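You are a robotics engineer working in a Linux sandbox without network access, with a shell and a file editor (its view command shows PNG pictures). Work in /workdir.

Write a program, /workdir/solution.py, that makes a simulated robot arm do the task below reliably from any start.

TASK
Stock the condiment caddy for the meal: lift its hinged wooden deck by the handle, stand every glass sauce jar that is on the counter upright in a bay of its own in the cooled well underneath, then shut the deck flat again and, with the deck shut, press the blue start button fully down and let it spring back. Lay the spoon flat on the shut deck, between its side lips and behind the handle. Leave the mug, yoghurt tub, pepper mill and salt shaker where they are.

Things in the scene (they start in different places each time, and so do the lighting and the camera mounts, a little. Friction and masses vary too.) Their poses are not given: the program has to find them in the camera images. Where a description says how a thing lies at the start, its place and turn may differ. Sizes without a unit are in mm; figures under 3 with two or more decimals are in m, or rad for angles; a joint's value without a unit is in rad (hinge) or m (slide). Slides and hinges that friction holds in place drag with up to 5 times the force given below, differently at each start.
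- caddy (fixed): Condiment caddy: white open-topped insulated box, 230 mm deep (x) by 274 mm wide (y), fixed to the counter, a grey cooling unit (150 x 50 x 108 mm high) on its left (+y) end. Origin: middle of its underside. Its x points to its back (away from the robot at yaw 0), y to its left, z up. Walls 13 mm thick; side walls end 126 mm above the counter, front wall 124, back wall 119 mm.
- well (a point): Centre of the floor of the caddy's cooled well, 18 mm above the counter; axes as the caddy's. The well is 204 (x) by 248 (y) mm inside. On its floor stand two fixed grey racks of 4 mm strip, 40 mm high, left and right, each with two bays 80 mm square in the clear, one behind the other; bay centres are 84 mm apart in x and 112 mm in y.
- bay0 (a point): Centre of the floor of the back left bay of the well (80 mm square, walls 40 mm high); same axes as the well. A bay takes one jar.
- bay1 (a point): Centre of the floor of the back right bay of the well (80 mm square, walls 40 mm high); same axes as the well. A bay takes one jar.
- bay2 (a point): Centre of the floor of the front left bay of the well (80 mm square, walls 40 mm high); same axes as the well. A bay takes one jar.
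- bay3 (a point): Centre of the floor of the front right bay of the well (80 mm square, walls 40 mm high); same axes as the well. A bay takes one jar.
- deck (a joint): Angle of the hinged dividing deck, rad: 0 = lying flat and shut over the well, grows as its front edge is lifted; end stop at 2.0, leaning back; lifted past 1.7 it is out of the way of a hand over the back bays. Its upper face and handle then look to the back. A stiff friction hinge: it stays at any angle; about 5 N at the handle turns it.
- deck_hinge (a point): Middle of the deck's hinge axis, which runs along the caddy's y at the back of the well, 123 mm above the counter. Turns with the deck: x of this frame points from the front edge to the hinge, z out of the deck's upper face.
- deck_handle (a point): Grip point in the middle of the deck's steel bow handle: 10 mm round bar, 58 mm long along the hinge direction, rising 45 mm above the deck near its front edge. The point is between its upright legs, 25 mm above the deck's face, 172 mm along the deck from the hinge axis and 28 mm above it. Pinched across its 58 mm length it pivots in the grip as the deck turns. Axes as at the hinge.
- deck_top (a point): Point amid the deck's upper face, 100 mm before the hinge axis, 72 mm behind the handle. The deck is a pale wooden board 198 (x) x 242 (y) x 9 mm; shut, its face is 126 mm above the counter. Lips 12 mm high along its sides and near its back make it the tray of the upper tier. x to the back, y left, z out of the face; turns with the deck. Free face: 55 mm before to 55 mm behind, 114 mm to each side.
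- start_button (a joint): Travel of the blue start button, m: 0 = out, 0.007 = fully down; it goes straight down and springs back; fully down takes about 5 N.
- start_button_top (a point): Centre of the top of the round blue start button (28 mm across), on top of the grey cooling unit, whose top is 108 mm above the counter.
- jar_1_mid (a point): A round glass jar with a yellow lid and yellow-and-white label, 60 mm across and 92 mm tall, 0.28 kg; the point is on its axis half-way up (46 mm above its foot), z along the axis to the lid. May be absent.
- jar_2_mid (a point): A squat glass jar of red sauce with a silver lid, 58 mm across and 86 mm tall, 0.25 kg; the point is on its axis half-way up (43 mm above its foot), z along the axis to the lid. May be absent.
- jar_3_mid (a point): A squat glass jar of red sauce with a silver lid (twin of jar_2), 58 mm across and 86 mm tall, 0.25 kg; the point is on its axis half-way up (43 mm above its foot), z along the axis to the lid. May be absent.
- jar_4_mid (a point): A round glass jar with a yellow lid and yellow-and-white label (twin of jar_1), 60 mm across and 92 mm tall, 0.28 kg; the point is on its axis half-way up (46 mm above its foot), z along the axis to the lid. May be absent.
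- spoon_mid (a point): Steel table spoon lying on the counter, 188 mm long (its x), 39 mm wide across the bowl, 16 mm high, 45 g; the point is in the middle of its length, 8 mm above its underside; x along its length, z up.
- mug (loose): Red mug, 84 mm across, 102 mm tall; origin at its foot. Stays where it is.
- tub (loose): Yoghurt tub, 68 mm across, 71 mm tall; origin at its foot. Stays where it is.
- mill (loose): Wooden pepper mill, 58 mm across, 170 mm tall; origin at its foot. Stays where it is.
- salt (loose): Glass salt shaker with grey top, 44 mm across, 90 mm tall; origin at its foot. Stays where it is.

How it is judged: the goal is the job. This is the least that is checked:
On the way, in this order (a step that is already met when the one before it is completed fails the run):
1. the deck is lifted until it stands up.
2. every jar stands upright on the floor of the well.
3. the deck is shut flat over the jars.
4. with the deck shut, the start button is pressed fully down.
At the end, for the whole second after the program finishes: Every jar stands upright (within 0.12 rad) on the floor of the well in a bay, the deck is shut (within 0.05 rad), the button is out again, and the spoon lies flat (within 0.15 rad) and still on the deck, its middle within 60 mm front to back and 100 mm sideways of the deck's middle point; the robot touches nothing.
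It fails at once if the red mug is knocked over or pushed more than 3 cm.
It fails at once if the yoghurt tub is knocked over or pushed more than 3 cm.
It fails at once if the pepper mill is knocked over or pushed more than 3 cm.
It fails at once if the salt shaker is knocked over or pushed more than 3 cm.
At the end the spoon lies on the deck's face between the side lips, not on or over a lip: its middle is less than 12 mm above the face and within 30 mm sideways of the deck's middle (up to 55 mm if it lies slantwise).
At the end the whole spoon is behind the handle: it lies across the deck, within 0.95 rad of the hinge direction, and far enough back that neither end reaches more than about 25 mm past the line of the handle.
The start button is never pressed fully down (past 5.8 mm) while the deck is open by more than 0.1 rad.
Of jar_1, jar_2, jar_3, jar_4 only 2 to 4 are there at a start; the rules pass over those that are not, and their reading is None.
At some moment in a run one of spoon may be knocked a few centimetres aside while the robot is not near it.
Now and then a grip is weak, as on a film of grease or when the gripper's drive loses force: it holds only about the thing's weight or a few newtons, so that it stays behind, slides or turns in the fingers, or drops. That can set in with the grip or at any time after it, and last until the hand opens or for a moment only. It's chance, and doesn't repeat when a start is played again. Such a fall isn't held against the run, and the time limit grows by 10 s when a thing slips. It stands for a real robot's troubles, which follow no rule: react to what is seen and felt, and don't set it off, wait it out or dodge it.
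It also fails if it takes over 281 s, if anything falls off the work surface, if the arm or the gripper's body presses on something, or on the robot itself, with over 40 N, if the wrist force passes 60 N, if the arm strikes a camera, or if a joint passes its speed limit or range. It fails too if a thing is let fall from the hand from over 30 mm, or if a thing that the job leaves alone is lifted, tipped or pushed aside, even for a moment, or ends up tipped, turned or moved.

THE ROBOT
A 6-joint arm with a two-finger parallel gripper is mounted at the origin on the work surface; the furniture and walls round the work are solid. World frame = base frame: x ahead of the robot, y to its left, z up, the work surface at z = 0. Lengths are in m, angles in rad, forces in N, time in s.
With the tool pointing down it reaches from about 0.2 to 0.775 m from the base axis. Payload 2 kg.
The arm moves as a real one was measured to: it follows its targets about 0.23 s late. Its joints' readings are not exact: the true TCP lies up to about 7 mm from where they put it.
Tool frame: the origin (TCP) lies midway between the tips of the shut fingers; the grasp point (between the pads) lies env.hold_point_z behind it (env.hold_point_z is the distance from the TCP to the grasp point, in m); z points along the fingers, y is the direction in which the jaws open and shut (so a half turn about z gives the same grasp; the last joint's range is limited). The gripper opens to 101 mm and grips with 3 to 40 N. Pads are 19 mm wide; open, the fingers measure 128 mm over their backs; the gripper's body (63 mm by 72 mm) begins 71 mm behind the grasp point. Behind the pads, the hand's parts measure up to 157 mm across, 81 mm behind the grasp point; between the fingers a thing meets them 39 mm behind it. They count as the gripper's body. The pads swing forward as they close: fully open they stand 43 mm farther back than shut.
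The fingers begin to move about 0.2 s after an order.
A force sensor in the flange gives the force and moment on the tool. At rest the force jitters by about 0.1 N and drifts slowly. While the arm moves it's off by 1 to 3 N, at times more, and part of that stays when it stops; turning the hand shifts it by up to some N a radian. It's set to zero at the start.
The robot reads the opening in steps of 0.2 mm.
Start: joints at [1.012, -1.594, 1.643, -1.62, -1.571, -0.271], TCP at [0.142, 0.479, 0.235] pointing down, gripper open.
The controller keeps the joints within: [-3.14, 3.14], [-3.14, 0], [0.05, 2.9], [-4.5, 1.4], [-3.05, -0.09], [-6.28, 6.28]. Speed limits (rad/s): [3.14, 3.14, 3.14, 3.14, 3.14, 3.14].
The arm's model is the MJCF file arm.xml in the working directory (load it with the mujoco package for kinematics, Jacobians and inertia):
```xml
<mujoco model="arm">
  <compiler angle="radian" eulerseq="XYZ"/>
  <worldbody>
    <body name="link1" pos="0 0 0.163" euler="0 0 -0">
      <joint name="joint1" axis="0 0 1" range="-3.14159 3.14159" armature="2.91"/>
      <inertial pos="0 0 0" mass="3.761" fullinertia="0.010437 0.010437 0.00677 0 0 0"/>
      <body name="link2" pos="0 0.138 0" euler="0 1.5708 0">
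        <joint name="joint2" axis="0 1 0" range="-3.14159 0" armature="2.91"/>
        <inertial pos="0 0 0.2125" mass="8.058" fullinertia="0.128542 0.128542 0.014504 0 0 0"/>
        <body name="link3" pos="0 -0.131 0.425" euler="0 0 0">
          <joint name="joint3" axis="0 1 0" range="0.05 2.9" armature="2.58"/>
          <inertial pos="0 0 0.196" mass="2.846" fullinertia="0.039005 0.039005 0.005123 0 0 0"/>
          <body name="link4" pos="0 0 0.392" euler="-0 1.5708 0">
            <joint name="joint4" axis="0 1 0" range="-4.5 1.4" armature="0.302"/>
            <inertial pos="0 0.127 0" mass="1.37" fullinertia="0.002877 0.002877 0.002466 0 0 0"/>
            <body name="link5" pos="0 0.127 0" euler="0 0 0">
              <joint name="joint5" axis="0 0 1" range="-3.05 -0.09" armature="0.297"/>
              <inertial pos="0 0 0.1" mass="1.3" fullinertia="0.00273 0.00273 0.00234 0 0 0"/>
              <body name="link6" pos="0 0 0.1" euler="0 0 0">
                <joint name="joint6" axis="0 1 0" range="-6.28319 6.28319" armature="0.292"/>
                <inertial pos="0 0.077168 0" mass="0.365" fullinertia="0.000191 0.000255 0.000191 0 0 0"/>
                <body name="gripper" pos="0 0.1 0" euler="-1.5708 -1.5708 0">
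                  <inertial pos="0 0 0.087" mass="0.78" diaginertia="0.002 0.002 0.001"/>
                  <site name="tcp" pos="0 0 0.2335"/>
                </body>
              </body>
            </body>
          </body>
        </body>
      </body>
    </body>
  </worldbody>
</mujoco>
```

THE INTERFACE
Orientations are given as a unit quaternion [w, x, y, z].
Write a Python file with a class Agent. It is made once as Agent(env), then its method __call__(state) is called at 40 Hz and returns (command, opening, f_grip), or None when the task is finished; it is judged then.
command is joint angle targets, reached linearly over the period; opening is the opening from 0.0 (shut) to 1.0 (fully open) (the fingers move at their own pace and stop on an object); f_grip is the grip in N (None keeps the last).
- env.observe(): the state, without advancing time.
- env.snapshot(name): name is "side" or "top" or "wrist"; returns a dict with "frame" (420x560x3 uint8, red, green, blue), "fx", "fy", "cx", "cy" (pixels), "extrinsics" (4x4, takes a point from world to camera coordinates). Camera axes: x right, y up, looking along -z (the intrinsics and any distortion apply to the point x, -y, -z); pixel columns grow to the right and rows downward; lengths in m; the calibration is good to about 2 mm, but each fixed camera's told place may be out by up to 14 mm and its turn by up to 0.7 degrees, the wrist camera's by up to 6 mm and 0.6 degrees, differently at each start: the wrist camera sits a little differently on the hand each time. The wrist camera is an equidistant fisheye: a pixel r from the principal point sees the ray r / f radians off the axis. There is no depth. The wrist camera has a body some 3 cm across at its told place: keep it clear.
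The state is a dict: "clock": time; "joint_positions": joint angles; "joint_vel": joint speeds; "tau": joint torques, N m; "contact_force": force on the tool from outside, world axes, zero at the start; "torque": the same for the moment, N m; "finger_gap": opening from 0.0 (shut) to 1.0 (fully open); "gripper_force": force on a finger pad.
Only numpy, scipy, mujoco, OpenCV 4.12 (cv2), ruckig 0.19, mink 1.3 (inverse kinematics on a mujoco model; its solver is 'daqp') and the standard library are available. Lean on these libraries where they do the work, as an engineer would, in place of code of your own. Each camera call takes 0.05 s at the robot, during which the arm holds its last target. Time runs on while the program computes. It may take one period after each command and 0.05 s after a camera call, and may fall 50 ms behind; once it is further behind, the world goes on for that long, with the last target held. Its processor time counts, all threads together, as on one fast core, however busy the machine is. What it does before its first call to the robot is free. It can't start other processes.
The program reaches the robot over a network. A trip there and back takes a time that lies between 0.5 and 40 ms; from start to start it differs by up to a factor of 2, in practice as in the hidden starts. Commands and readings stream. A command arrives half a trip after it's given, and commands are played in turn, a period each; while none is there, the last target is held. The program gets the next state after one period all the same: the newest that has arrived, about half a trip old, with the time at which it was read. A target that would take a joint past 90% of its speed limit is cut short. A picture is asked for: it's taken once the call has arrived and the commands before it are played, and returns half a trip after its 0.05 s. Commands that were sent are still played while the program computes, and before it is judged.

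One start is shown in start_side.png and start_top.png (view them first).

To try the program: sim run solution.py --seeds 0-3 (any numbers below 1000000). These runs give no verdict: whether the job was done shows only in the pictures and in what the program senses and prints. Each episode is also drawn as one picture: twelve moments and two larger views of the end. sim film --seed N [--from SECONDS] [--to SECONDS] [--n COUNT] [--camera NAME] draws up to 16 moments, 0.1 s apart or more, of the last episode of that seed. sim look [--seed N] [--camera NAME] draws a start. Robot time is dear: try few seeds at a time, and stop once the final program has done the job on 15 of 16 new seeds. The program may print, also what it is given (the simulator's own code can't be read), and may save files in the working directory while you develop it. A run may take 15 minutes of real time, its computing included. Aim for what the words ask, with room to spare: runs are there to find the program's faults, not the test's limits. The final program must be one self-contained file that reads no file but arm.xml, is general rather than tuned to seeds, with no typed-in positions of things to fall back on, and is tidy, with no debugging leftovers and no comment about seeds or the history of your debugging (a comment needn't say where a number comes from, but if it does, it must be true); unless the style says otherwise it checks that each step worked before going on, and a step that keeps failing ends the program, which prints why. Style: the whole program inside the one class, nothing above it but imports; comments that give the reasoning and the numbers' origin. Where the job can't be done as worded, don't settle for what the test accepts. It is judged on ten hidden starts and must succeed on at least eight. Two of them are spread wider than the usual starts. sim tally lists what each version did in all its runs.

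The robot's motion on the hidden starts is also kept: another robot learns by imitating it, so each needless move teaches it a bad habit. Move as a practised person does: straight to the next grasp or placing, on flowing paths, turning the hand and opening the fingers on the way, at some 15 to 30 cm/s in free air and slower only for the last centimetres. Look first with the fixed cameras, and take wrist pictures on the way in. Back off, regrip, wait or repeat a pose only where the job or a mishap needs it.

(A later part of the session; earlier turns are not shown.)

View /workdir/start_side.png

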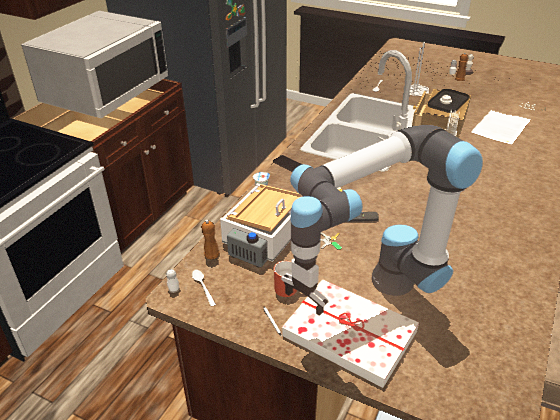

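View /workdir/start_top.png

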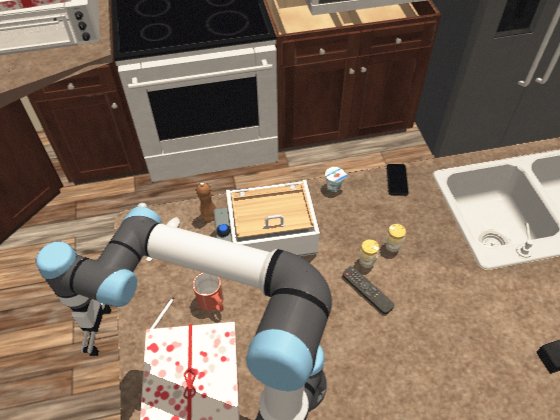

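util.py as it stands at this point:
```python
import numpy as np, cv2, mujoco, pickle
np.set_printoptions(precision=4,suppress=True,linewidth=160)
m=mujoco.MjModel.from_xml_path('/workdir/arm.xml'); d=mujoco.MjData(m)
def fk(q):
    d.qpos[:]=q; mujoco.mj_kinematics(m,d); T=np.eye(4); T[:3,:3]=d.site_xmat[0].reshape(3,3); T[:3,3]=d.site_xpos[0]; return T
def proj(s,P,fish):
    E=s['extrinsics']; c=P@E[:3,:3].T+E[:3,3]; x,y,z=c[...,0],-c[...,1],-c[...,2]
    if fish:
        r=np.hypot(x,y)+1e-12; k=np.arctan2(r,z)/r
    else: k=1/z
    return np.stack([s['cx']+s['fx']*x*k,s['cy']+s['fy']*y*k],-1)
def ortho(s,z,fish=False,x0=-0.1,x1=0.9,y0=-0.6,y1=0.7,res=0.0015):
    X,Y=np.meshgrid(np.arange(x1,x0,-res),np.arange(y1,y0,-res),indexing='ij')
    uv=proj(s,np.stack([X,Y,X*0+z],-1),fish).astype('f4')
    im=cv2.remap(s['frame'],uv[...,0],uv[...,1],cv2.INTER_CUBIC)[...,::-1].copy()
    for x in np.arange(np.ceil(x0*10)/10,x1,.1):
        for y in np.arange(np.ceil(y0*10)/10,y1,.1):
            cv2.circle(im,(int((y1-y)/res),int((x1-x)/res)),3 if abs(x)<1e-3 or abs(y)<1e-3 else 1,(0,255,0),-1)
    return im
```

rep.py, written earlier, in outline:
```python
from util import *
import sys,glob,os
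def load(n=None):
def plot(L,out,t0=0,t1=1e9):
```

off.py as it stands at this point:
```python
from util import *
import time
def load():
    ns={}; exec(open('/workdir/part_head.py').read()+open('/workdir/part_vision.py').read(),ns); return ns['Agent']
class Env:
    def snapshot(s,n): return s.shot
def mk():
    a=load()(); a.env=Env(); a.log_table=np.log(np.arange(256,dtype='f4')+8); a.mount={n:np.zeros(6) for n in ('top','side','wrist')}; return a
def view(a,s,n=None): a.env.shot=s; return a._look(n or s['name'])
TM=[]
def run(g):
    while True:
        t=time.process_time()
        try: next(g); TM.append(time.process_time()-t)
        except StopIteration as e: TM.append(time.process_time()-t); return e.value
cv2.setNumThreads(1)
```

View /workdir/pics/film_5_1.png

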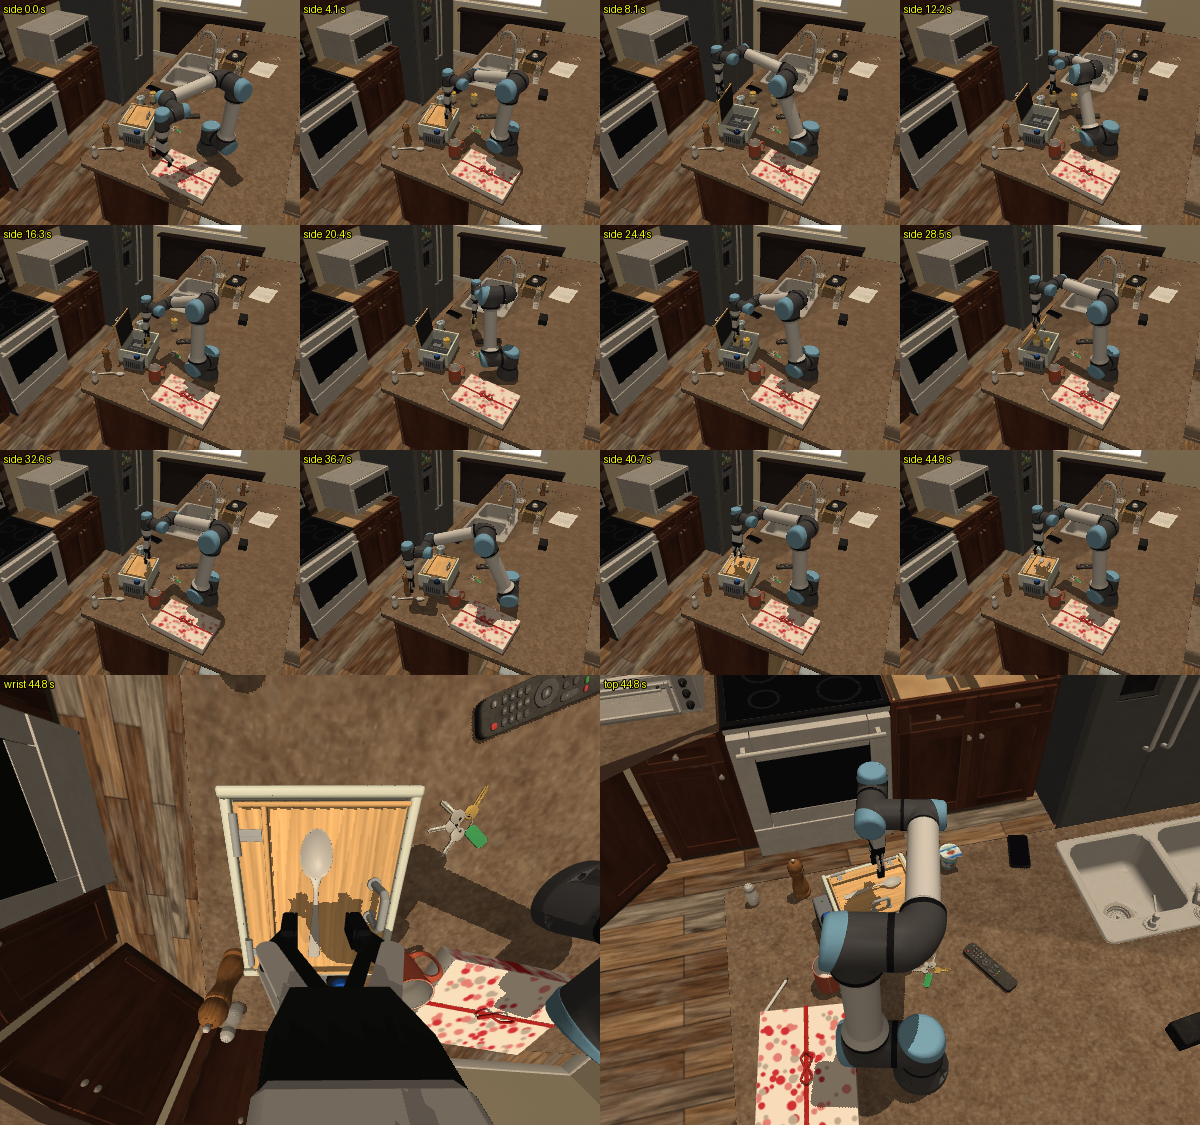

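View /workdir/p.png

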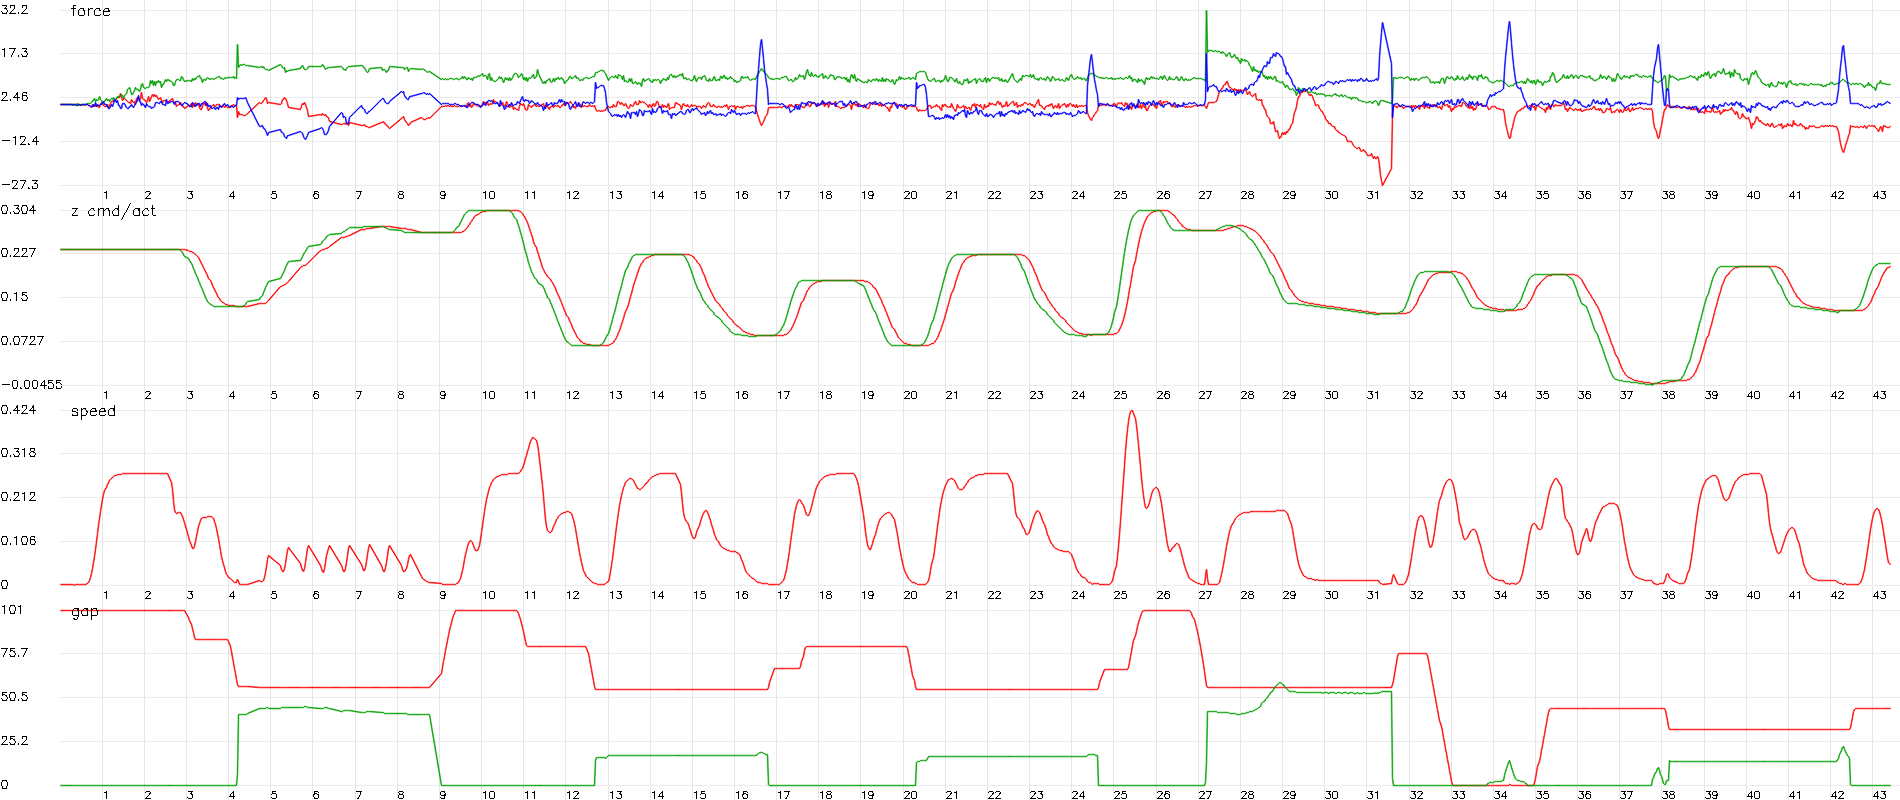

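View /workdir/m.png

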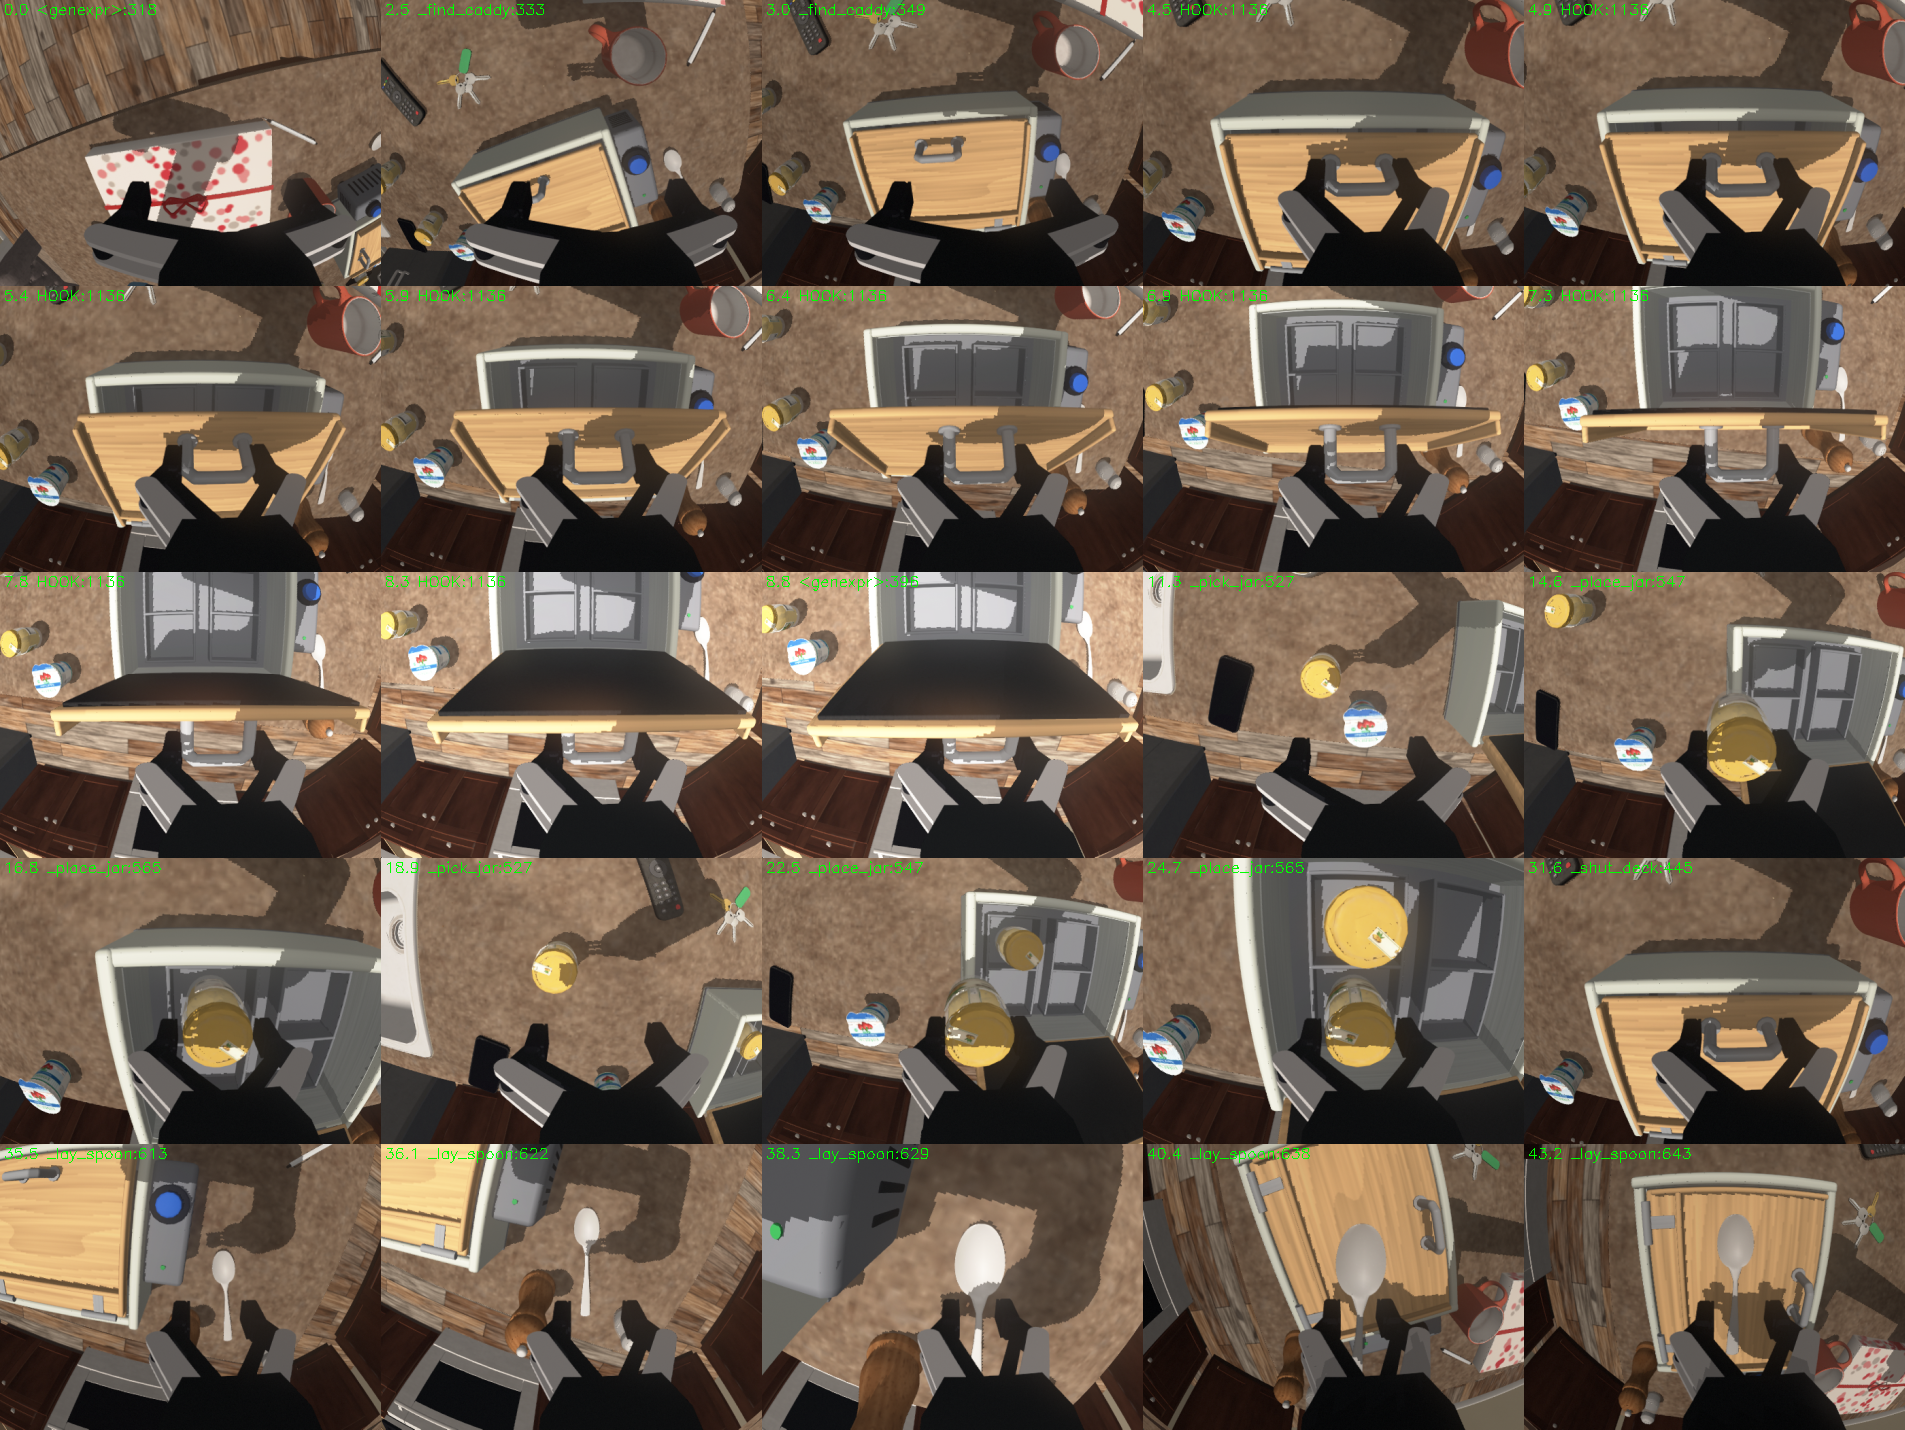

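```bash
cd /workdir; cat > off.py <<'E'
from util import *
import time
from rep import load as ld
class Env:
    hold_point_z=.015
    def snapshot(s,n): return s.shot
def mk():
    ns={}; exec(open('/workdir/solution.py').read(),ns); a=ns['Agent'](Env())
    a.tool_to_camera=np.linalg.inv(np.array([[0.0002,0.9099,0.4149,0.0957],[1,-0.0003,0.0003,-0.0233],[0.0004,0.4149,-0.9099,-0.1743],[0,0,0,1]])); a.camera=np.array([.0957,-.0233,-.1743]); return a
def view(a,s,n=None):
    if 'mount' in s: a.mount={k:v.copy() for k,v in s['mount'].items()}
    if s.get('caddy') is not None: a.caddy=s['caddy'].copy()
    a.env.shot=s; return a._look(n or s['name'])
TM=[]
def run(g):
    while True:
        t=time.process_time()
        try: next(g); TM.append(time.process_time()-t)
        except StopIteration as e: TM.append(time.process_time()-t); return e.value
E
cat > t4.py <<'E'
from off import *
a=mk(); S,L,E=ld('196948966'); ims=[]
for i,s in enumerate(S):
    if s['name']=='wrist' and 4<s['t']<9:
        V=[view(a,x) for x in S[i:i+3]]; p,_=a._tool_in(V[0]); l=a._to_caddy(p+[0,0,.0255])-a.HINGE; th=np.arctan2(l[2],-l[0])-np.arctan2(.028,.172)
        r=[run(a._see_deck(v,np.arange(0,2.01,.04))) for v in (V,V[:1],V[1:])]; print(round(th,3),np.round(r,3))
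        v=V[0]; a._correct(v,a.mount['wrist']); c=np.r_[a.caddy[:4],th]; od,l,_,_=a._caddy_outline(v,c); im=cv2.resize(s['frame'][...,::-1],None,fx=1.6,fy=1.6)
        for p in a._project(v,a._caddy_points(c,od,l)): cv2.circle(im,tuple((p*1.6+.3).astype(int).tolist()),2,(0,255,0),-1)
        ims.append(im[:560])
cv2.imwrite('m.png',np.vstack([np.hstack(ims[i:i+2]) for i in (3,5)]+[np.hstack([ims[7],ims[-1]])]))
E
python t4.py
```

View /workdir/m.png

```text
0.028 [0.019 0.019 0.019]
0.1 [0.092 0.092 0.146]
0.316 [0.304 0.304 0.365]
0.547 [0.531 0.531 0.603]
0.779 [0.857 0.758 0.817]
1.013 [1.073 0.894 1.048]
1.245 [1.251 1.207 1.285]
1.478 [1.516 1.432 1.499]
1.698 [1.695 1.695 1.686]
1.778 [1.724 1.742 1.694]
```

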